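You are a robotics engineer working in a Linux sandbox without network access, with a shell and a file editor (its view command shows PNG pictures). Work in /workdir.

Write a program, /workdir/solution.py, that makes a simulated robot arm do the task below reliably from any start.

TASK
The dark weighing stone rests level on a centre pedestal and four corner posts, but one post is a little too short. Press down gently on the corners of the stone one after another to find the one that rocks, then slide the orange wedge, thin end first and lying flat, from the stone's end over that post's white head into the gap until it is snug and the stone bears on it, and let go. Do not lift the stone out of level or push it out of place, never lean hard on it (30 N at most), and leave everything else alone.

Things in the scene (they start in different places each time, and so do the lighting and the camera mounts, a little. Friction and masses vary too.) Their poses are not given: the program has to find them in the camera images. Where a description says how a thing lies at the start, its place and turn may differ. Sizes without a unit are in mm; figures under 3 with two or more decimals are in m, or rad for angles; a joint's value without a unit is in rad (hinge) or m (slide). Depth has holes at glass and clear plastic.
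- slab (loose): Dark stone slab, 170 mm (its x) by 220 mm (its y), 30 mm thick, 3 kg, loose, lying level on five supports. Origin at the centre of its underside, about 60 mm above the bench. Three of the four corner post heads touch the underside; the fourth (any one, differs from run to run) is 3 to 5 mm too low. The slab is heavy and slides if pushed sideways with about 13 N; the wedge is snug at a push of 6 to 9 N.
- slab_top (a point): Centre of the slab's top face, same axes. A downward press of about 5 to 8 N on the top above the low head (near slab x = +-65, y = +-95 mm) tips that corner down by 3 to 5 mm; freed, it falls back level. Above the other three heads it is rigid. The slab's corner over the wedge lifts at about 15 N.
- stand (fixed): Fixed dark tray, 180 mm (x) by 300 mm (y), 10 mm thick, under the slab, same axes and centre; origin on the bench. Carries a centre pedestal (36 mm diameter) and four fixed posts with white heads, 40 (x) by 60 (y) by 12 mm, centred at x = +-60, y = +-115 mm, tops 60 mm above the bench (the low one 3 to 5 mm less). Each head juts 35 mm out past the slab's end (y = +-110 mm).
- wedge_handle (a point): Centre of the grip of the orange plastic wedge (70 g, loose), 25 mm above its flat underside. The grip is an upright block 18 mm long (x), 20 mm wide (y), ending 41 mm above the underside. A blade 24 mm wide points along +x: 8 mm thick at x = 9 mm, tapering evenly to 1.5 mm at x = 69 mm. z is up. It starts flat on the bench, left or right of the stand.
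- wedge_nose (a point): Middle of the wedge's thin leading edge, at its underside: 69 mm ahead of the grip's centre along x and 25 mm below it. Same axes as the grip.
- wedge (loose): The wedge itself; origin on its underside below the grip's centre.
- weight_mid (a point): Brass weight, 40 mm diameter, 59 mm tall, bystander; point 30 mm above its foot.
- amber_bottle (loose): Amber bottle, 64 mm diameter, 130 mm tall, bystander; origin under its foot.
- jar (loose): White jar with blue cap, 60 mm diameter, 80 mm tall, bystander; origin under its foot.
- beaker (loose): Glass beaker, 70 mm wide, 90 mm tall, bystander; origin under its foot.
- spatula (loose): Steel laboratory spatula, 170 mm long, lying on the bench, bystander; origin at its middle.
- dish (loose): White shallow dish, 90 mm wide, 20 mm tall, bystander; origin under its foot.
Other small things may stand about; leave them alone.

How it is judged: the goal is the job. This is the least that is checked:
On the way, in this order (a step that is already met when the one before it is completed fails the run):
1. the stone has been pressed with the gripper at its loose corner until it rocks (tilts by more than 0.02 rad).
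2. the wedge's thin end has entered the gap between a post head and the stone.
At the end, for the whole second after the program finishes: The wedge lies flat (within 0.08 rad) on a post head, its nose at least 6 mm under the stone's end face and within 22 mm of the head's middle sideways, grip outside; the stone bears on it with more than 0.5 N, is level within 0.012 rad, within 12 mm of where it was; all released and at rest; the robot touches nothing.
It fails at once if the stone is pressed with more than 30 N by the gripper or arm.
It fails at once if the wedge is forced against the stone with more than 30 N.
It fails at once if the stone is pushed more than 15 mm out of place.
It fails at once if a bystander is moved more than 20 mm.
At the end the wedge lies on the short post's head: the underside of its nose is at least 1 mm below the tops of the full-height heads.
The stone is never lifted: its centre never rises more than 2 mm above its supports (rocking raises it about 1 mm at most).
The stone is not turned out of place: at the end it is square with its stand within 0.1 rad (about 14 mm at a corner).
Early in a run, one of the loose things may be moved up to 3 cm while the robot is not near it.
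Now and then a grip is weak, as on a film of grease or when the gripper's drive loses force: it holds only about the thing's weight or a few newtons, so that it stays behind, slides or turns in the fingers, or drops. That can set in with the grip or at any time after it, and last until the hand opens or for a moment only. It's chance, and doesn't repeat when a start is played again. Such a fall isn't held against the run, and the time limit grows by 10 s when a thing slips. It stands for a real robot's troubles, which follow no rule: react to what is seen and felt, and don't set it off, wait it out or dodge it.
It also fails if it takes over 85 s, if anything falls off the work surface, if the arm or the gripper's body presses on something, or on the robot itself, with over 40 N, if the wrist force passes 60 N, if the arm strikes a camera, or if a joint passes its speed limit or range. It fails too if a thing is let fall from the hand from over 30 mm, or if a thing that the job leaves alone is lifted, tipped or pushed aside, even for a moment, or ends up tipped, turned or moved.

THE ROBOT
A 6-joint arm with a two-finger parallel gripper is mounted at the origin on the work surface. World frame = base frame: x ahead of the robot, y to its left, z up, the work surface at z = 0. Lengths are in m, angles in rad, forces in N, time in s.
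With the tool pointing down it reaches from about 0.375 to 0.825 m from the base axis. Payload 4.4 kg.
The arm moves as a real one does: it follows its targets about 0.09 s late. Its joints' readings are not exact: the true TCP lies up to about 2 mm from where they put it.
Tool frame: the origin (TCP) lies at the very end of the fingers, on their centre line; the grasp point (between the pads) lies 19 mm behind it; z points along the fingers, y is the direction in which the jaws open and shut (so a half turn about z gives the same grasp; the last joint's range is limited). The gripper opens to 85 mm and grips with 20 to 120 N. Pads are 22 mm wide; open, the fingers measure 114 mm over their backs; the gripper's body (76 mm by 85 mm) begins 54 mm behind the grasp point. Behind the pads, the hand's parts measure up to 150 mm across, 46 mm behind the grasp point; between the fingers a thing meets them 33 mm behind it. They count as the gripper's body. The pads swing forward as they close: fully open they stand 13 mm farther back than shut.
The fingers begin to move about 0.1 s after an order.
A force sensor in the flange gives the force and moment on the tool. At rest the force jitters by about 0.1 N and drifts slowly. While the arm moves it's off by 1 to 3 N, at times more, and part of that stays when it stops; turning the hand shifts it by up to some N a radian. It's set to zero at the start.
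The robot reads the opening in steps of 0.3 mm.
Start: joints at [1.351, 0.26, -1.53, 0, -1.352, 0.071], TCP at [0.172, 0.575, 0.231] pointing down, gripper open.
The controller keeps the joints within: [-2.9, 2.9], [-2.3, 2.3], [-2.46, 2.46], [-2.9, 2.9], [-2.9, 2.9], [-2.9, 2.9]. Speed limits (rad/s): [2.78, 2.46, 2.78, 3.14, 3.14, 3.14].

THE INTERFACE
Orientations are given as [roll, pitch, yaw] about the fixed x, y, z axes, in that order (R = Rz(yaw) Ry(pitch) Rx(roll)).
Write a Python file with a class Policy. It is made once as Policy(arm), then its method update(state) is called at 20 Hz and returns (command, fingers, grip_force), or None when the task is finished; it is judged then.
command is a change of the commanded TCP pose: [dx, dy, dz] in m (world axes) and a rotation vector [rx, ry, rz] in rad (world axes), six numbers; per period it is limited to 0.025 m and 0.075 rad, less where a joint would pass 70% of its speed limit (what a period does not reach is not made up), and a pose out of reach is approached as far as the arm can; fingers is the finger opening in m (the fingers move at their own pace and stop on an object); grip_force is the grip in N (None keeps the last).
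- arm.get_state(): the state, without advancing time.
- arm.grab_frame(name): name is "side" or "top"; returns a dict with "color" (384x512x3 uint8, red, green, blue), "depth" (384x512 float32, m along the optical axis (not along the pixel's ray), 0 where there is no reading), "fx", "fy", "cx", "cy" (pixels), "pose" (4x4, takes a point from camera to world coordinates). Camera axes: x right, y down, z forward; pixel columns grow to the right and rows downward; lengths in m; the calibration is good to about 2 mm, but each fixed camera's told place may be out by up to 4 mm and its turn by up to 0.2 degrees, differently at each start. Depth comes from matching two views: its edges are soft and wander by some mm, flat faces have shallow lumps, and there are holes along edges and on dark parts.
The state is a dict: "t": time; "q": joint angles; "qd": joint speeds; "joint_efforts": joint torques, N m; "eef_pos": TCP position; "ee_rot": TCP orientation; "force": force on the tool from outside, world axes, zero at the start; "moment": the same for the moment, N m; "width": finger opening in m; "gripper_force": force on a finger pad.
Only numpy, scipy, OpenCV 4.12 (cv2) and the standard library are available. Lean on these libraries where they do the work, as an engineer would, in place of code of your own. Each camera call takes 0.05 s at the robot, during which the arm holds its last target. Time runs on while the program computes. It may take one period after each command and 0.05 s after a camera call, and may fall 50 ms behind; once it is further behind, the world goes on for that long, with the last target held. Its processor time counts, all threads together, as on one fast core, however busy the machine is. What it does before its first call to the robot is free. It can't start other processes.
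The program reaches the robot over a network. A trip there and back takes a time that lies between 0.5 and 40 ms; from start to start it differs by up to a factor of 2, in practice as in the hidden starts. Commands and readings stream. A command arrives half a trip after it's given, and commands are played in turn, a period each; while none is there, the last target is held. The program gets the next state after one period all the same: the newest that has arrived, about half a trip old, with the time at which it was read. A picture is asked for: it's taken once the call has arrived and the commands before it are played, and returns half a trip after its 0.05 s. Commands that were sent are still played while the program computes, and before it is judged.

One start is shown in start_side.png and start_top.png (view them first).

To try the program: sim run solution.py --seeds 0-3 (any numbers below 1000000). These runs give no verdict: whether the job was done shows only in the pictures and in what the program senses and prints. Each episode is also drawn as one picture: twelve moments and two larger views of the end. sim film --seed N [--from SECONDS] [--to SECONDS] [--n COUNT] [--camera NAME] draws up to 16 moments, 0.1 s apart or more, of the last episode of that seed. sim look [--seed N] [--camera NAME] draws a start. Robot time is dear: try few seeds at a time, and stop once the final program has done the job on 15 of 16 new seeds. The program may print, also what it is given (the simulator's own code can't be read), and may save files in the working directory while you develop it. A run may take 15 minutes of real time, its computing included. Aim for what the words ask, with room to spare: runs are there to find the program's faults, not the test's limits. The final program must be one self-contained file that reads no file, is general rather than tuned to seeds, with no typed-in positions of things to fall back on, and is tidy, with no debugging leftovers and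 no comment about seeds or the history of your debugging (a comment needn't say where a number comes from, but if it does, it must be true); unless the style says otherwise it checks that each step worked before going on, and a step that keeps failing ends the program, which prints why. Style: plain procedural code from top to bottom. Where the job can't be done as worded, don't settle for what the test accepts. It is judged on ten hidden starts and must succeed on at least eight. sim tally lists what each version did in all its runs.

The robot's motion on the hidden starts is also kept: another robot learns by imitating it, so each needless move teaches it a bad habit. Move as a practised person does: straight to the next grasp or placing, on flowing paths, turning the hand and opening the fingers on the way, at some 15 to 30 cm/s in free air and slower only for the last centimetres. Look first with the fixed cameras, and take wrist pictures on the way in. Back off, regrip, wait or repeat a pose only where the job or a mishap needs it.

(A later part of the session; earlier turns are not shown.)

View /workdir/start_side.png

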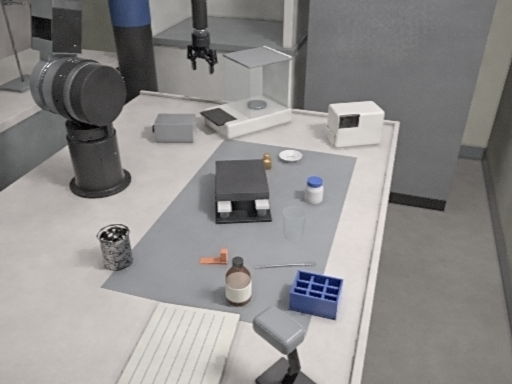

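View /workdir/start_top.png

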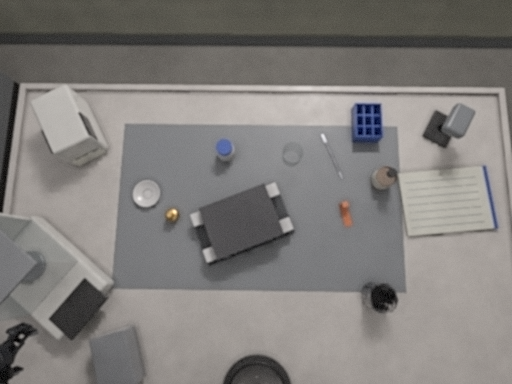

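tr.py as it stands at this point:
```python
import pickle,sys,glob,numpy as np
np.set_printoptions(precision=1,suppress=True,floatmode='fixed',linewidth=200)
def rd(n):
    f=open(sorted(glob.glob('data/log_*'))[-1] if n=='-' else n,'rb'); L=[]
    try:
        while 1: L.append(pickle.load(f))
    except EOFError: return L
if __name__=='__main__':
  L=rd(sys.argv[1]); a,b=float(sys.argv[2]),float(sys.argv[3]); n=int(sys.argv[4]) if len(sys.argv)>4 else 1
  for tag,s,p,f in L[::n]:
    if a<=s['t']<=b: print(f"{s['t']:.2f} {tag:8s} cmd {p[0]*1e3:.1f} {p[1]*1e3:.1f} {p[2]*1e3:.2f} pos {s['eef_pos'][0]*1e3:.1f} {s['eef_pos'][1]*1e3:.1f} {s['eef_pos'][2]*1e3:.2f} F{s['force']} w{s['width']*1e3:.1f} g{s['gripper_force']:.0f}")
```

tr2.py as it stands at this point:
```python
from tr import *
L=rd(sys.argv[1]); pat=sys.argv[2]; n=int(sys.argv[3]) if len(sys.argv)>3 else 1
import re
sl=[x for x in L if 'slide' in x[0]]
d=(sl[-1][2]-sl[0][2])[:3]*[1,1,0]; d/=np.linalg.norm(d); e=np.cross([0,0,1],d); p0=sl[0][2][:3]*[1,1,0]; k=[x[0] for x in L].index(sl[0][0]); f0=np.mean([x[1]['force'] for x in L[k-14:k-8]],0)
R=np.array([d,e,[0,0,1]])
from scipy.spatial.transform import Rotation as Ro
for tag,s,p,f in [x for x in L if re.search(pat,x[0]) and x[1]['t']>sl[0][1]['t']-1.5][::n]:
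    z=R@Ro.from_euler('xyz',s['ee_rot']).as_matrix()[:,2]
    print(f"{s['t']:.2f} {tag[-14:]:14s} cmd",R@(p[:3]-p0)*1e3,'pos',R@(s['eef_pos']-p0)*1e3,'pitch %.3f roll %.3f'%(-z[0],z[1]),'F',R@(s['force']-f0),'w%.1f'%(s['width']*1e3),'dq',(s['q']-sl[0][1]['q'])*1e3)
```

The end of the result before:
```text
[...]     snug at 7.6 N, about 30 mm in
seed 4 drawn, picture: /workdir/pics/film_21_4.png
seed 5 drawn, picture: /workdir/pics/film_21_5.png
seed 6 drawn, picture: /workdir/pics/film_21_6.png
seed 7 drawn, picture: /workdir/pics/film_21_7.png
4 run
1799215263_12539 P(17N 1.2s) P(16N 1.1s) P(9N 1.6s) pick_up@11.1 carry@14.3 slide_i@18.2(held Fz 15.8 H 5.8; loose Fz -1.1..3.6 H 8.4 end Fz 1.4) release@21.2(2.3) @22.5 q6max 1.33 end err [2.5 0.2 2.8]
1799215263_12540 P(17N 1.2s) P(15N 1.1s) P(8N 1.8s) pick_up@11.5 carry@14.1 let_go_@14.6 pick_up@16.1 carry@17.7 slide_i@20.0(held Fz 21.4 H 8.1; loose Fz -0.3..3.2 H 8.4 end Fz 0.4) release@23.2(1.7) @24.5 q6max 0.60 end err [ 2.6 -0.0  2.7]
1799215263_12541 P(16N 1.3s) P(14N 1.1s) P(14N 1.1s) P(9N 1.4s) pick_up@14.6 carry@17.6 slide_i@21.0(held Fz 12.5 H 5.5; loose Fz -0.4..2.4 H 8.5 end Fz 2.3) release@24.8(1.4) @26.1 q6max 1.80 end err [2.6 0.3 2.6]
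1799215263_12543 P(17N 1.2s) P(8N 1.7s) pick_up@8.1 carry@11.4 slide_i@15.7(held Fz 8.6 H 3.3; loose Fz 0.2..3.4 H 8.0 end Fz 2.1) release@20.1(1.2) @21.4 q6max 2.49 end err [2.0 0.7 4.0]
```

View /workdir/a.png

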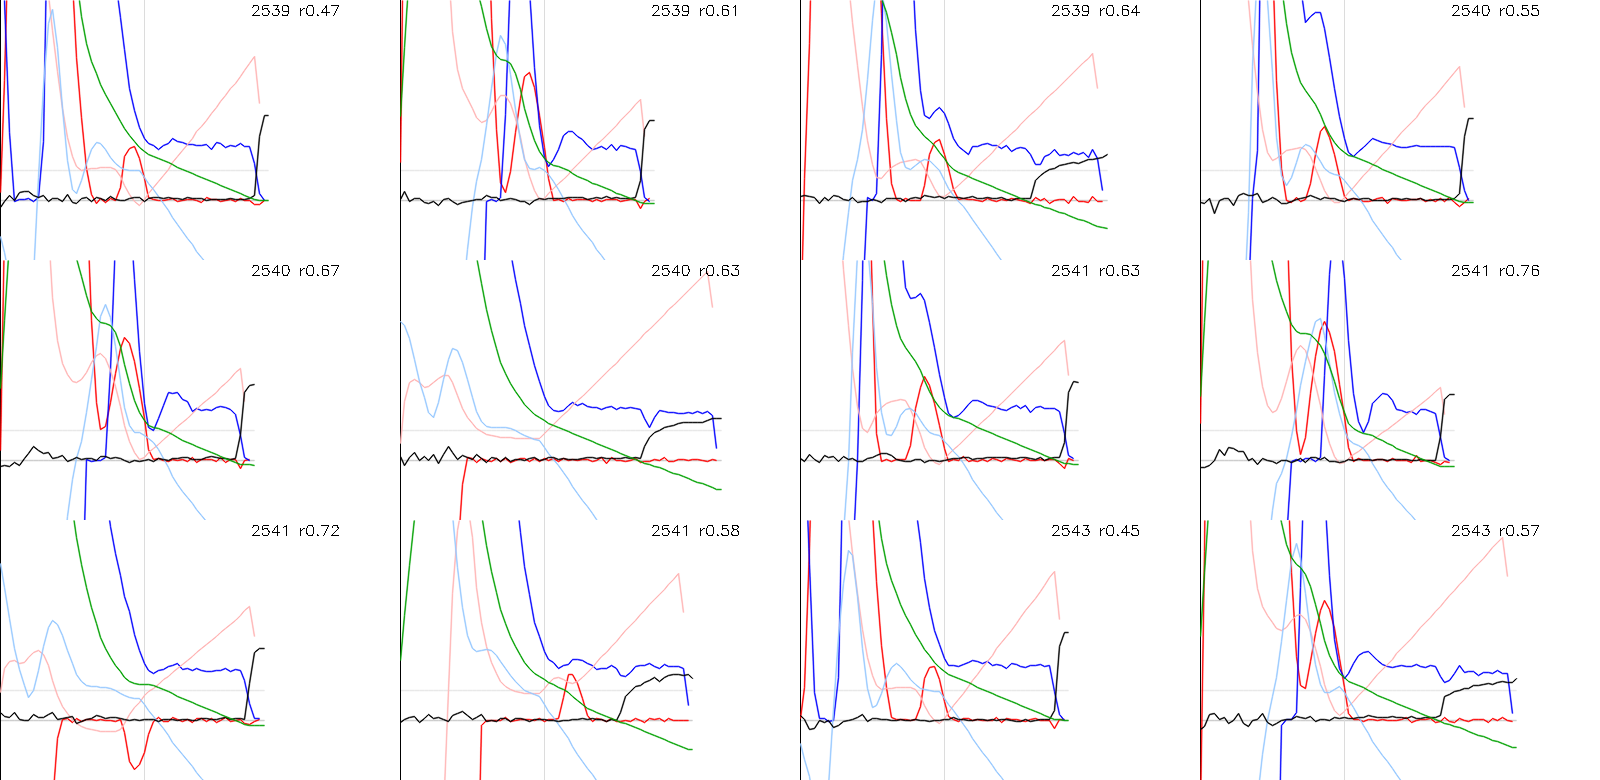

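```bash
cd /workdir; python3 tr.py data/log_1799215263_12540.pkl 13.7 17.8 2|cut -c1-130; python3 tr2.py data/log_1799215263_12540.pkl 'carry|slide|rel' 2;  python3 tr2.py data/log_1799215263_12539.pkl 'slide' 2
```

View /workdir/pics/film_21_6.png

```text
13.71 pick_up/grip cmd 484.4 -249.4 14.71 pos 485.3 -249.7 15.71 F[ 0.6 -4.7  0.0] w44.0 g0
13.81 pick_up/grip/set_fin cmd 484.4 -249.4 14.71 pos 485.5 -249.8 15.28 F[ 0.9 -4.7  0.3] w44.0 g0
13.91 pick_up/grip/set_fin cmd 484.4 -249.4 14.71 pos 485.5 -249.7 15.26 F[ 0.8 -4.8  0.2] w30.7 g0
14.01 pick_up/grip/set_fin cmd 484.4 -249.4 14.71 pos 485.6 -249.8 15.34 F[ 1.1 -4.8  5.4] w17.4 g31
14.11 carry/glide cmd 484.4 -249.4 17.14 pos 485.6 -249.8 15.32 F[ 1.4 -4.3 10.9] w17.4 g32
14.21 carry/glide cmd 484.4 -249.4 24.43 pos 485.5 -249.8 15.29 F[ 2.2 -4.8  0.5] w17.4 g31
14.31 carry/glide cmd 484.4 -249.4 36.57 pos 482.1 -248.3 17.01 F[ 0.4 -3.7 -0.5] w18.0 g3
14.41 carry/glide cmd 484.4 -249.4 53.58 pos 479.1 -247.1 25.18 F[-0.9 -3.8 -1.0] w18.0 g2
14.51 carry/glide cmd 484.5 -249.3 75.26 pos 477.4 -246.4 40.84 F[ 0.5 -4.0 -0.3] w17.7 g0
14.61 let_go_/set_fin cmd 484.5 -249.3 75.26 pos 478.6 -246.8 62.88 F[ 1.4 -4.9  0.5] w2.7 g0
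14.71 let_go_/set_fin cmd 484.5 -249.3 75.26 pos 485.6 -249.8 80.47 F[ 2.9 -5.7  1.5] w5.9 g0
14.81 let_go_/set_fin cmd 484.5 -249.3 75.26 pos 487.3 -250.6 83.05 F[ 1.6 -4.4  0.9] w20.9 g0
14.91 let_go_/set_fin cmd 484.5 -249.3 75.26 pos 485.1 -250.2 78.88 F[ 0.6 -4.3  0.2] w36.0 g0
15.01 let_go_/glide cmd 484.5 -249.3 76.43 pos 483.0 -249.3 74.45 F[ 0.9 -4.8 -0.0] w44.0 g0
15.11 let_go_/glide cmd 484.5 -249.3 78.42 pos 481.9 -248.5 72.96 F[ 0.8 -4.3  0.2] w44.0 g0
15.21 let_go_/glide cmd 484.5 -249.3 81.37 pos 481.7 -247.9 73.61 F[ 1.2 -4.7 -0.2] w44.0 g0
15.31 let_go_/glide cmd 484.5 -249.3 85.72 pos 482.3 -247.8 76.19 F[ 0.8 -5.3 -0.5] w44.0 g0
15.41 let_go_/glide cmd 484.5 -249.3 92.16 pos 482.9 -248.5 81.44 F[ 1.5 -3.8 -0.3] w44.0 g0
15.51 let_go_/glide cmd 484.5 -249.3 101.67 pos 483.6 -248.8 88.89 F[ 1.1 -5.0 -0.1] w44.0 g0
15.61 let_go_/glide cmd 484.5 -249.3 115.52 pos 483.9 -248.9 98.38 F[ 1.4 -4.5 -0.9] w44.0 g0
15.71 let_go_/glide cmd 484.5 -249.3 132.06 pos 483.7 -248.8 110.77 F[ 0.9 -4.2 -0.5] w44.0 g0
15.81 let_go_/glide cmd 484.5 -249.3 144.38 pos 484.0 -249.0 127.05 F[ 1.3 -5.7 -0.3] w44.0 g0
15.91 let_go_/glide cmd 484.5 -249.3 151.94 pos 485.8 -249.7 143.70 F[ 1.2 -4.7 -0.2] w44.0 g0
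16.01 let_go_/glide cmd 484.5 -249.3 155.26 pos 487.0 -250.2 155.00 F[ 0.9 -4.9  1.1] w44.0 g0
16.22 pick_up/reach/glide cmd 484.4 -249.3 150.39 pos 485.9 -249.8 158.79 F[ 0.8 -4.6  0.2] w44.0 g0
16.32 pick_up/reach/glide cmd 484.0 -249.2 140.73 pos 485.7 -249.7 158.01 F[ 1.0 -5.1 -0.1] w44.0 g0
16.42 pick_up/reach/glide cmd 483.6 -249.1 126.27 pos 488.9 -250.7 152.79 F[ 2.4 -4.2  0.8] w44.0 g0
16.52 pick_up/reach/glide cmd 483.0 -248.9 107.01 pos 488.4 -250.1 138.16 F[ 1.4 -4.2  1.6] w44.0 g0
16.62 pick_up/reach/glide cmd 482.5 -248.8 83.10 pos 485.3 -248.8 117.15 F[ 0.4 -5.7 -0.1] w44.0 g0
16.72 pick_up/reach/glide cmd 482.1 -248.7 60.70 pos 484.0 -248.2 94.01 F[ 1.9 -5.5  1.1] w44.0 g0
16.82 pick_up/reach/glide cmd 482.0 -248.7 43.09 pos 482.8 -247.7 69.65 F[ 1.7 -3.8 -0.7] w44.0 g0
16.92 pick_up/reach/glide cmd 481.9 -248.6 30.29 pos 480.9 -246.9 47.81 F[ 1.1 -3.9  1.6] w44.0 g0
17.02 pick_up/reach/glide cmd 481.8 -248.6 22.04 pos 479.9 -246.5 31.57 F[-0.5 -6.0 -0.6] w44.0 g0
17.12 pick_up/reach/glide cmd 481.8 -248.6 16.99 pos 480.2 -246.6 21.86 F[ 1.1 -4.3  0.3] w44.0 g0
17.22 pick_up/reach/glide cmd 481.8 -248.6 13.90 pos 481.5 -247.3 17.66 F[ 0.6 -4.4 -0.2] w44.0 g0
17.32 pick_up/reach/glide cmd 481.8 -248.6 12.00 pos 482.7 -248.1 16.24 F[ 0.5 -4.0 -0.3] w44.0 g0
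17.42 pick_up/grip/set_fin cmd 481.8 -248.6 14.79 pos 483.2 -248.6 15.28 F[ 1.1 -4.2 -0.3] w44.0 g0
17.52 pick_up/grip/set_fin cmd 481.8 -248.6 14.79 pos 483.0 -248.6 15.10 F[ 0.9 -4.2  0.1] w38.1 g0
17.62 pick_up/grip/set_fin cmd 481.8 -248.6 14.79 pos 483.0 -248.6 15.11 F[ 0.8 -4.2  0.0] w23.3 g0
17.72 carry/glide cmd 481.8 -248.6 15.39 pos 483.1 -248.7 15.15 F[ 0.9 -4.3  9.0] w17.4 g33
18.52 carry/glide    cmd [-66.7  71.0 122.9] pos [-76.3  85.5 114.3] pitch 0.024 roll -0.005 F [0.2 0.7 1.8] w17.4 dq [-181.8 -215.7 -187.0   65.0  -13.7   12.6]
18.62 carry/glide    cmd [-58.0  58.0 127.7] pos [-69.8  74.6 125.4] pitch 0.036 roll -0.006 F [-0.4 -0.5 -0.1] w17.4 dq [-158.9 -211.2 -159.5   52.2  -33.7   -4.7]
18.72 carry/glide    cmd [-46.4  40.9 128.4] pos [-61.2  61.5 131.6] pitch 0.048 roll -0.006 F [-0.1 -0.5  1.4] w17.4 dq [-132.3 -193.3 -127.0   39.3  -48.3  -20.8]
18.82 carry/glide    cmd [-34.8  25.4 125.0] pos [-50.3  46.2 132.7] pitch 0.060 roll -0.003 F [ 0.5 -0.1  2.1] w17.4 dq [-101.6 -162.6  -89.8   25.0  -58.0  -39.8]
18.92 carry/glide    cmd [-24.5  14.1 117.9] pos [-37.7  29.2 129.6] pitch 0.073 roll -0.001 F [-1.3  0.4  1.7] w17.4 dq [ -69.1 -123.0  -50.0   10.5  -61.6  -56.7]
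19.02 carry/glide    cmd [-15.5   6.5 107.8] pos [-25.6  16.9 121.6] pitch 0.077 roll 0.005 F [0.7 0.2 0.9] w17.4 dq [-44.5 -83.9 -18.5   5.2 -61.6 -54.9]
19.12 carry/glide    cmd [-9.6  2.9 98.8] pos [-16.4  10.5 110.9] pitch 0.078 roll 0.013 F [-0.9 -0.3  1.6] w17.4 dq [-28.3 -51.7  -0.0   4.0 -57.4 -37.9]
19.22 carry/glide    cmd [-6.0  1.3 92.2] pos [-10.1   5.6  99.8] pitch 0.079 roll 0.013 F [ 0.4  0.2 -0.6] w17.4 dq [-17.3 -29.2   5.3   2.7 -40.7 -24.3]
19.32 carry/glide    cmd [-3.8  0.6 87.6] pos [-6.4  3.3 92.7] pitch 0.079 roll 0.011 F [ 0.2 -0.0 -0.2] w17.4 dq [-10.9 -17.5   5.3   1.9 -28.0 -15.3]
19.42 carry/glide    cmd [-2.4  0.3 84.4] pos [-4.3  0.5 90.3] pitch 0.079 roll 0.005 F [-0.1 -0.5  0.7] w17.4 dq [ -7.3 -13.5   5.4   1.1 -18.5  -9.6]
19.52 carry/glide    cmd [-1.5  0.2 82.2] pos [-2.9 -1.8 89.4] pitch 0.080 roll 0.000 F [-0.1  0.2  0.2] w17.4 dq [ -4.8 -12.0   5.4   0.7 -11.8  -6.0]
19.62 carry/glide    cmd [-0.9  0.1 80.8] pos [-1.8 -3.0 87.9] pitch 0.080 roll -0.002 F [-0.2 -0.5  0.8] w17.4 dq [-3.0 -9.6  5.4  0.4 -7.2 -3.6]
19.72 carry/glide    cmd [-0.4  0.0 79.8] pos [-1.0 -3.4 85.7] pitch 0.080 roll -0.002 F [ 0.1 -0.6  1.4] w17.4 dq [-1.7 -6.1  5.3  0.2 -4.0 -2.0]
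19.82 carry/glide    cmd [-0.2  0.0 79.1] pos [-0.4 -2.2 82.8] pitch 0.080 roll 0.001 F [ 0.1 -0.5  0.3] w17.4 dq [-0.8 -2.7  3.5  0.1 -1.9 -0.9]
19.92 carry/glide    cmd [ 0.0  0.0 78.7] pos [-0.1 -0.6 80.3] pitch 0.080 roll 0.004 F [ 0.3 -0.0  0.0] w17.4 dq [-0.2 -0.6  0.8  0.0 -0.5 -0.3]
20.02 lide_i/touch_d cmd [ 0.0  0.0 78.3] pos [ 0.2 -0.0 79.3] pitch 0.080 roll 0.005 F [ 0.3 -0.1  0.8] w17.4 dq [ 0.2  0.2 -0.5 -0.1  0.4  0.2]
20.12 lide_i/touch_d cmd [ 0.0  0.0 77.9] pos [ 0.3 -0.2 79.2] pitch 0.080 roll 0.005 F [ 0.2 -0.1  0.5] w17.4 dq [ 0.3  0.3 -0.6 -0.1  1.2  0.4]
20.22 lide_i/touch_d cmd [ 0.0  0.0 77.5] pos [ 0.3 -0.5 79.2] pitch 0.080 roll 0.004 F [ 0.2 -0.2  0.7] w17.4 dq [ 0.4  0.3 -0.6 -0.1  2.0  0.5]
20.32 lide_i/touch_d cmd [ 0.0  0.0 77.1] pos [ 0.3 -0.8 79.1] pitch 0.080 roll 0.003 F [0.4 0.1 0.3] w17.4 dq [ 0.4  0.4 -0.6 -0.2  2.7  0.6]
20.42 lide_i/touch_d cmd [ 0.0  0.0 76.7] pos [ 0.3 -0.8 78.6] pitch 0.080 roll 0.004 F [ 0.5 -0.3  0.5] w17.4 dq [ 0.4  1.3 -0.6 -0.2  3.4  0.7]
20.52 lide_i/touch_d cmd [ 0.0  0.0 76.3] pos [ 0.3 -0.1 77.4] pitch 0.080 roll 0.005 F [0.3 0.3 0.5] w17.4 dq [ 0.4  2.5 -1.6 -0.3  4.1  0.7]
20.62 slide_i/swing  cmd [ 0.8 -0.0 75.9] pos [ 0.3  0.5 76.4] pitch 0.080 roll 0.006 F [-1.9  0.1  4.3] w17.4 dq [ 0.4  3.3 -2.6 -0.3  4.8  0.9]
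20.72 slide_i/swing  cmd [ 2.4 -0.0 75.6] pos [ 0.3  0.3 76.3] pitch 0.080 roll 0.006 F [-0.1 -0.3  4.3] w17.4 dq [ 0.4  3.5 -2.6 -0.3  5.4  0.9]
20.82 slide_i/swing  cmd [ 4.0 -0.0 75.3] pos [ 0.3  0.3 76.2] pitch 0.080 roll 0.006 F [-0.2  0.1  4.3] w17.4 dq [ 0.4  3.5 -2.6 -0.3  5.6  0.8]
20.92 slide_i/swing  cmd [ 5.6 -0.0 75.0] pos [ 1.9  0.4 75.9] pitch 0.075 roll 0.006 F [-2.3  0.1  6.9] w17.4 dq [ 0.4  3.5 -2.6  4.8  5.9 -2.4]
21.02 slide_i/swing  cmd [ 7.2 -0.0 74.7] pos [ 3.9  0.6 75.4] pitch 0.070 roll 0.005 F [-2.9  0.2  7.1] w17.4 dq [ 0.4  3.5 -2.6 11.2  6.1 -5.0]
21.12 slide_i/swing  cmd [ 8.8 -0.0 74.4] pos [ 5.4  0.7 75.0] pitch 0.066 roll 0.005 F [-3.6 -0.3  8.1] w17.4 dq [ 0.3  3.5 -2.6 15.9  6.2 -7.3]
21.22 slide_i/swing  cmd [10.4 -0.0 74.2] pos [ 7.0  0.8 74.6] pitch 0.061 roll 0.005 F [-2.9 -0.1  7.5] w17.4 dq [ 0.3  3.5 -2.6 20.9  6.4 -9.7]
21.32 slide_i/swing  cmd [12.0 -0.0 73.9] pos [ 8.5  0.9 74.3] pitch 0.057 roll 0.005 F [-3.2 -0.3  8.7] w17.4 dq [  0.3   3.5  -2.6  25.8   6.6 -12.1]
21.42 slide_i/swing  cmd [13.6 -0.0 73.6] pos [10.1  1.1 73.9] pitch 0.052 roll 0.005 F [-3.0 -0.0  8.6] w17.4 dq [  0.3   3.5  -2.6  30.8   6.8 -14.4]
21.52 slide_i/swing  cmd [15.2 -0.0 73.4] pos [11.7  1.2 73.5] pitch 0.048 roll 0.005 F [-3.2 -0.1  9.3] w17.4 dq [  0.3   3.5  -2.6  35.8   6.9 -16.8]
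21.62 slide_i/swing  cmd [16.8 -0.0 73.1] pos [13.2  1.3 73.2] pitch 0.044 roll 0.005 F [-3.7 -0.1 10.0] w17.4 dq [  0.3   3.5  -2.6  40.7   7.1 -19.2]
21.72 slide_i/swing  cmd [18.4 -0.0 72.9] pos [14.8  1.5 72.8] pitch 0.039 roll 0.005 F [-3.6  0.2 10.6] w17.4 dq [  0.3   3.5  -2.6  45.7   7.2 -21.6]
21.82 slide_i/swing  cmd [20.0 -0.0 72.7] pos [16.4  1.6 72.5] pitch 0.035 roll 0.005 F [-3.0  0.1  9.7] w17.4 dq [  0.3   3.5  -2.6  50.7   7.3 -23.9]
21.92 slide_i/swing  cmd [21.6 -0.0 72.4] pos [18.0  1.7 72.2] pitch 0.031 roll 0.005 F [-2.9  0.2 10.1] w17.4 dq [  0.3   3.5  -2.6  55.7   7.4 -26.3]
22.02 slide_i/swing  cmd [23.2 -0.0 72.2] pos [19.6  1.8 71.9] pitch 0.026 roll 0.005 F [-3.3  0.1 10.1] w17.4 dq [  0.3   3.5  -2.6  60.7   7.5 -28.7]
22.12 slide_i/swing  cmd [24.8 -0.0 72.0] pos [21.2  2.0 71.5] pitch 0.022 roll 0.005 F [-3.8  0.7 10.4] w17.4 dq [  0.3   3.5  -2.6  65.7   7.6 -31.1]
22.22 slide_i/swing  cmd [25.9 -0.0 71.9] pos [22.7  2.1 71.2] pitch 0.018 roll 0.005 F [-4.1  0.5 12.2] w17.4 dq [  0.3   3.5  -2.6  70.6   7.7 -33.5]
22.32 slide_i/swing  cmd [26.5 -0.0 71.8] pos [23.7  2.1 71.1] pitch 0.015 roll 0.004 F [-7.9  0.4 21.7] w17.4 dq [  0.3   3.4  -2.5  73.5   7.8 -35.5]
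22.42 slide_i/swing  cmd [27.9 -0.0 71.6] pos [25.4  2.3 70.7] pitch 0.011 roll 0.005 F [-0.4 -0.3  0.8] w22.1 dq [  0.6   3.5  -2.6  78.3   7.8 -36.7]
22.52 slide_i/swing  cmd [29.3 -0.0 71.4] pos [27.1  2.4 70.4] pitch 0.007 roll 0.005 F [ 0.1 -0.0  1.1] w22.1 dq [  1.0   3.6  -2.6  83.0   7.8 -39.0]
22.62 slide_i/swing  cmd [30.7 -0.0 71.3] pos [28.8  2.6 70.1] pitch 0.002 roll 0.005 F [-0.3 -0.1  0.5] w22.1 dq [  1.0   3.6  -2.6  88.2   7.8 -41.4]
22.72 slide_i/swing  cmd [32.1 -0.0 71.1] pos [30.4  2.7 69.9] pitch -0.002 roll 0.004 F [0.3 0.2 0.5] w22.1 dq [  1.0   3.6  -2.6  93.1   7.8 -43.8]
22.82 slide_i/swing  cmd [33.5 -0.0 71.0] pos [31.9  2.8 69.6] pitch -0.006 roll 0.004 F [-0.0 -0.0  0.3] w22.1 dq [  1.0   3.6  -2.5  97.8   7.8 -46.0]
22.92 slide_i/swing  cmd [34.9 -0.0 70.8] pos [33.4  1.8 70.2] pitch -0.010 roll 0.002 F [0.3 0.1 0.8] w22.1 dq [  1.0   3.6  -0.7 102.5   7.8 -48.2]
23.02 slide_i/swing  cmd [36.3 -0.0 70.7] pos [34.8  0.6 70.9] pitch -0.014 roll 0.000 F [ 0.1 -0.1  0.8] w22.1 dq [  1.0   3.6   1.4 106.9   7.8 -50.4]
23.12 slide_i/swing  cmd [36.9 -0.0 70.6] pos [36.1  0.2 71.1] pitch -0.018 roll -0.001 F [-3.5  0.6  0.1] w22.1 dq [  1.0   3.6   2.2 110.9   7.8 -52.6]
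23.22 release/swing  cmd [35.0 -0.0 70.8] pos [36.7  0.2 71.0] pitch -0.019 roll -0.001 F [-7.2  0.5  2.7] w22.1 dq [  1.0   3.6   2.2 112.9   7.8 -53.9]
23.32 et_go_/set_fin cmd [32.8 -0.0 71.0] pos [36.8  0.2 71.0] pitch -0.020 roll -0.001 F [-8.1  0.5  3.6] w22.1 dq [  1.0   3.5   2.2 113.3   7.8 -54.2]
23.42 /let_go_/glide cmd [32.8 -0.0 71.5] pos [36.2  0.2 71.1] pitch -0.018 roll -0.001 F [0.0 0.1 0.6] w29.8 dq [  1.1   3.6   2.2 111.3   7.8 -51.0]
23.52 /let_go_/glide cmd [32.8 -0.0 73.1] pos [34.7  0.1 71.3] pitch -0.014 roll -0.001 F [-0.2 -0.0  0.8] w30.1 dq [  1.0   3.6   2.2 106.5   7.8 -49.7]
23.62 /let_go_/glide cmd [32.8 -0.0 75.5] pos [34.1  0.1 71.4] pitch -0.012 roll -0.000 F [ 0.1 -0.2  0.5] w30.1 dq [  1.0   3.6   2.2 104.9   7.8 -49.0]
23.72 /let_go_/glide cmd [32.8 -0.0 79.1] pos [33.8 -0.3 71.7] pitch -0.011 roll -0.001 F [-0.0  0.5  0.8] w30.1 dq [  1.0   3.6   2.8 103.8   7.8 -48.6]
23.82 /let_go_/glide cmd [32.8 -0.0 84.4] pos [33.6  0.3 74.0] pitch -0.011 roll 0.002 F [0.6 0.2 0.6] w30.1 dq [  1.0   1.7   5.1 103.1   0.8 -48.3]
23.92 /let_go_/glide cmd [32.8 -0.0 92.2] pos [33.4  0.5 79.4] pitch -0.011 roll 0.003 F [0.4 0.1 0.1] w30.1 dq [  1.0  -5.1   7.9 102.6  -9.5 -48.0]
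24.02 /let_go_/glide cmd [ 32.8  -0.0 103.8] pos [33.3  0.4 88.0] pitch -0.010 roll 0.001 F [ 1.3 -1.6  0.0] w30.1 dq [  1.0 -16.3  11.6 102.2 -23.2 -47.7]
24.12 /let_go_/glide cmd [ 32.8  -0.0 119.9] pos [33.3  0.3 99.5] pitch -0.010 roll 0.000 F [-0.3 -0.7 -0.3] w30.1 dq [  1.0 -30.7  17.4 101.9 -42.5 -47.4]
24.22 /let_go_/glide cmd [ 32.8  -0.0 134.6] pos [ 32.6   0.4 114.5] pitch -0.008 roll 0.001 F [-0.7  0.4  0.3] w30.1 dq [  1.3 -48.0  26.6  99.4 -69.1 -44.8]
24.32 /let_go_/glide cmd [ 32.8  -0.0 144.5] pos [ 32.5  -0.8 132.1] pitch -0.004 roll -0.003 F [ 0.5 -0.1  1.9] w30.1 dq [  3.3 -67.1  38.7  95.4 -96.8 -41.1]
24.42 /let_go_/glide cmd [ 32.8  -0.0 149.8] pos [ 33.0  -2.4 146.6] pitch -0.002 roll -0.008 F [0.2 0.3 1.0] w30.1 dq [   5.6  -82.3   49.3   92.5 -117.3  -38.4]
18.22 lide_i/touch_d cmd [ 0.0  0.0 78.4] pos [ 0.1 -0.1 79.4] pitch 0.080 roll 0.004 F [-0.7  0.2 -0.1] w17.4 dq [0.0 0.0 0.0 0.0 0.0 0.0]
18.32 lide_i/touch_d cmd [ 0.0  0.0 78.0] pos [ 0.2 -0.1 78.9] pitch 0.080 roll 0.004 F [-0.4  0.3 -0.0] w17.4 dq [ 0.2  0.5 -0.3 -0.0  0.8  0.2]
18.42 lide_i/touch_d cmd [ 0.0  0.0 77.6] pos [ 0.2 -0.3 78.8] pitch 0.080 roll 0.004 F [-0.6  0.3  0.3] w17.4 dq [ 0.2  0.6 -0.4 -0.1  1.5  0.4]
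18.52 lide_i/touch_d cmd [ 0.0  0.0 77.2] pos [ 0.1 -0.4 78.6] pitch 0.080 roll 0.004 F [-0.5  0.4  0.2] w17.4 dq [ 0.2  0.8 -0.6 -0.1  2.2  0.5]
18.62 lide_i/touch_d cmd [ 0.0  0.0 76.8] pos [ 0.2 -0.3 78.2] pitch 0.080 roll 0.004 F [-0.4  0.2  0.1] w17.4 dq [ 0.2  1.3 -0.9 -0.1  2.9  0.5]
18.72 lide_i/touch_d cmd [ 0.0  0.0 76.4] pos [ 0.2 -0.2 77.6] pitch 0.080 roll 0.004 F [-0.2  0.4  0.2] w17.4 dq [ 0.2  2.0 -1.2 -0.2  3.6  0.6]
18.82 lide_i/touch_d cmd [ 0.0  0.0 76.0] pos [ 0.2 -0.2 77.0] pitch 0.080 roll 0.004 F [0.0 0.4 0.2] w17.4 dq [ 0.3  2.6 -1.4 -0.2  4.2  0.7]
18.92 slide_i/swing  cmd [ 1.6 -0.0 75.6] pos [ 0.2 -0.2 76.7] pitch 0.080 roll 0.004 F [-1.2  0.6  3.6] w17.4 dq [ 0.2  3.1 -1.5 -0.4  4.9  0.7]
19.02 slide_i/swing  cmd [ 3.3 -0.0 75.3] pos [ 0.2 -0.2 76.6] pitch 0.080 roll 0.004 F [-2.2  0.6  5.0] w17.4 dq [ 0.2  3.3 -1.5 -0.4  4.9  0.7]
19.12 slide_i/swing  cmd [ 4.9 -0.0 75.1] pos [ 0.5 -0.3 76.5] pitch 0.079 roll 0.004 F [-2.5  1.1  5.0] w17.4 dq [ 0.2  3.2 -1.5  0.6  4.9 -0.6]
19.22 slide_i/swing  cmd [ 6.5 -0.0 74.8] pos [ 2.7 -0.8 76.0] pitch 0.073 roll 0.002 F [-3.1  0.9  7.8] w17.4 dq [ 0.2  3.2 -1.5  7.9  4.9 -3.5]
19.32 slide_i/swing  cmd [ 8.1 -0.0 74.5] pos [ 4.0 -1.2 75.6] pitch 0.069 roll 0.000 F [-4.0  0.3  9.1] w17.4 dq [ 0.2  3.2 -1.4 12.3  4.9 -5.7]
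19.42 slide_i/swing  cmd [ 9.8 -0.0 74.2] pos [ 5.5 -1.6 75.3] pitch 0.066 roll -0.001 F [-3.6  1.2  9.1] w17.4 dq [ 0.2  3.2 -1.4 17.1  4.9 -7.9]
19.52 slide_i/swing  cmd [11.4 -0.0 74.0] pos [ 7.0 -2.0 74.9] pitch 0.062 roll -0.002 F [-4.0  0.5 10.4] w17.4 dq [  0.2   3.2  -1.4  21.8   4.9 -10.2]
19.62 slide_i/swing  cmd [13.0 -0.0 73.7] pos [ 8.5 -2.0 74.6] pitch 0.057 roll -0.003 F [-3.9 -0.3 10.3] w17.4 dq [  0.2   3.2  -1.4  26.5   4.0 -12.3]
19.72 slide_i/swing  cmd [14.7 -0.0 73.5] pos [10.2 -1.8 74.2] pitch 0.053 roll -0.003 F [-4.3  0.9 10.7] w17.4 dq [  0.2   3.2  -1.4  31.2   2.1 -14.6]
19.82 slide_i/swing  cmd [16.3 -0.0 73.2] pos [11.8 -1.6 73.9] pitch 0.049 roll -0.003 F [-4.1  0.5 11.4] w17.4 dq [  0.2   3.2  -1.4  35.9   0.6 -16.7]
19.92 slide_i/swing  cmd [17.9 -0.0 73.0] pos [13.5 -1.5 73.5] pitch 0.044 roll -0.003 F [-4.9  0.5 12.2] w17.4 dq [  0.2   3.2  -1.4  40.6  -0.9 -18.9]
20.02 slide_i/swing  cmd [19.6 -0.0 72.8] pos [15.1 -1.4 73.2] pitch 0.040 roll -0.003 F [-5.1  0.1 11.8] w17.4 dq [  0.2   3.2  -1.4  45.3  -2.4 -21.1]
20.12 slide_i/swing  cmd [21.2 -0.0 72.6] pos [16.8 -1.3 72.9] pitch 0.035 roll -0.003 F [-4.9  0.3 12.4] w17.4 dq [  0.2   3.2  -1.4  50.0  -4.0 -23.3]
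20.22 slide_i/swing  cmd [22.8 -0.0 72.4] pos [18.4 -1.2 72.6] pitch 0.031 roll -0.003 F [-5.1 -0.2 13.0] w17.4 dq [  0.2   3.2  -1.4  54.7  -5.5 -25.5]
20.32 slide_i/swing  cmd [24.4 -0.0 72.1] pos [20.1 -1.0 72.3] pitch 0.027 roll -0.003 F [-5.7  0.4 13.1] w17.4 dq [  0.2   3.2  -1.4  59.3  -7.0 -27.6]
20.42 slide_i/swing  cmd [26.1 -0.0 72.0] pos [21.8 -0.9 71.9] pitch 0.022 roll -0.003 F [-4.8  0.1 11.4] w17.4 dq [  0.2   3.2  -1.4  64.2  -8.7 -29.8]
20.52 slide_i/swing  cmd [26.7 -0.0 71.9] pos [23.4 -0.8 71.6] pitch 0.018 roll -0.003 F [-4.9  0.1 12.7] w17.4 dq [  0.2   3.2  -1.4  68.8 -10.2 -31.9]
20.62 slide_i/swing  cmd [27.7 -0.0 71.8] pos [24.7 -0.7 71.4] pitch 0.014 roll -0.003 F [-0.9 -0.1  1.6] w21.5 dq [  0.2   3.2  -1.5  72.2 -11.3 -33.1]
20.72 slide_i/swing  cmd [29.1 -0.0 71.6] pos [26.4  0.1 71.1] pitch 0.010 roll -0.001 F [-0.8  0.6  1.0] w22.1 dq [  0.2   3.3  -1.5  76.2 -14.7 -34.9]
20.82 slide_i/swing  cmd [30.6 -0.0 71.4] pos [28.4  0.8 70.8] pitch 0.004 roll 0.001 F [-1.0  0.6  1.1] w22.1 dq [  0.2   3.3  -1.5  81.3 -18.1 -37.1]
20.92 slide_i/swing  cmd [32.0 -0.0 71.3] pos [30.5  1.2 70.5] pitch -0.001 roll 0.002 F [-0.8  0.9  0.8] w22.1 dq [  0.6   3.3  -1.5  86.0 -20.7 -39.2]
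21.02 slide_i/swing  cmd [33.4 -0.0 71.1] pos [32.5  1.4 70.3] pitch -0.005 roll 0.002 F [-0.6  0.6  1.1] w22.1 dq [  1.2   3.3  -1.5  90.5 -22.9 -41.2]
21.12 slide_i/swing  cmd [34.4 -0.0 71.0] pos [33.9  1.5 70.1] pitch -0.009 roll 0.002 F [-5.0  0.6  3.5] w22.1 dq [  1.2   3.3  -1.5  94.2 -24.5 -43.2]
```

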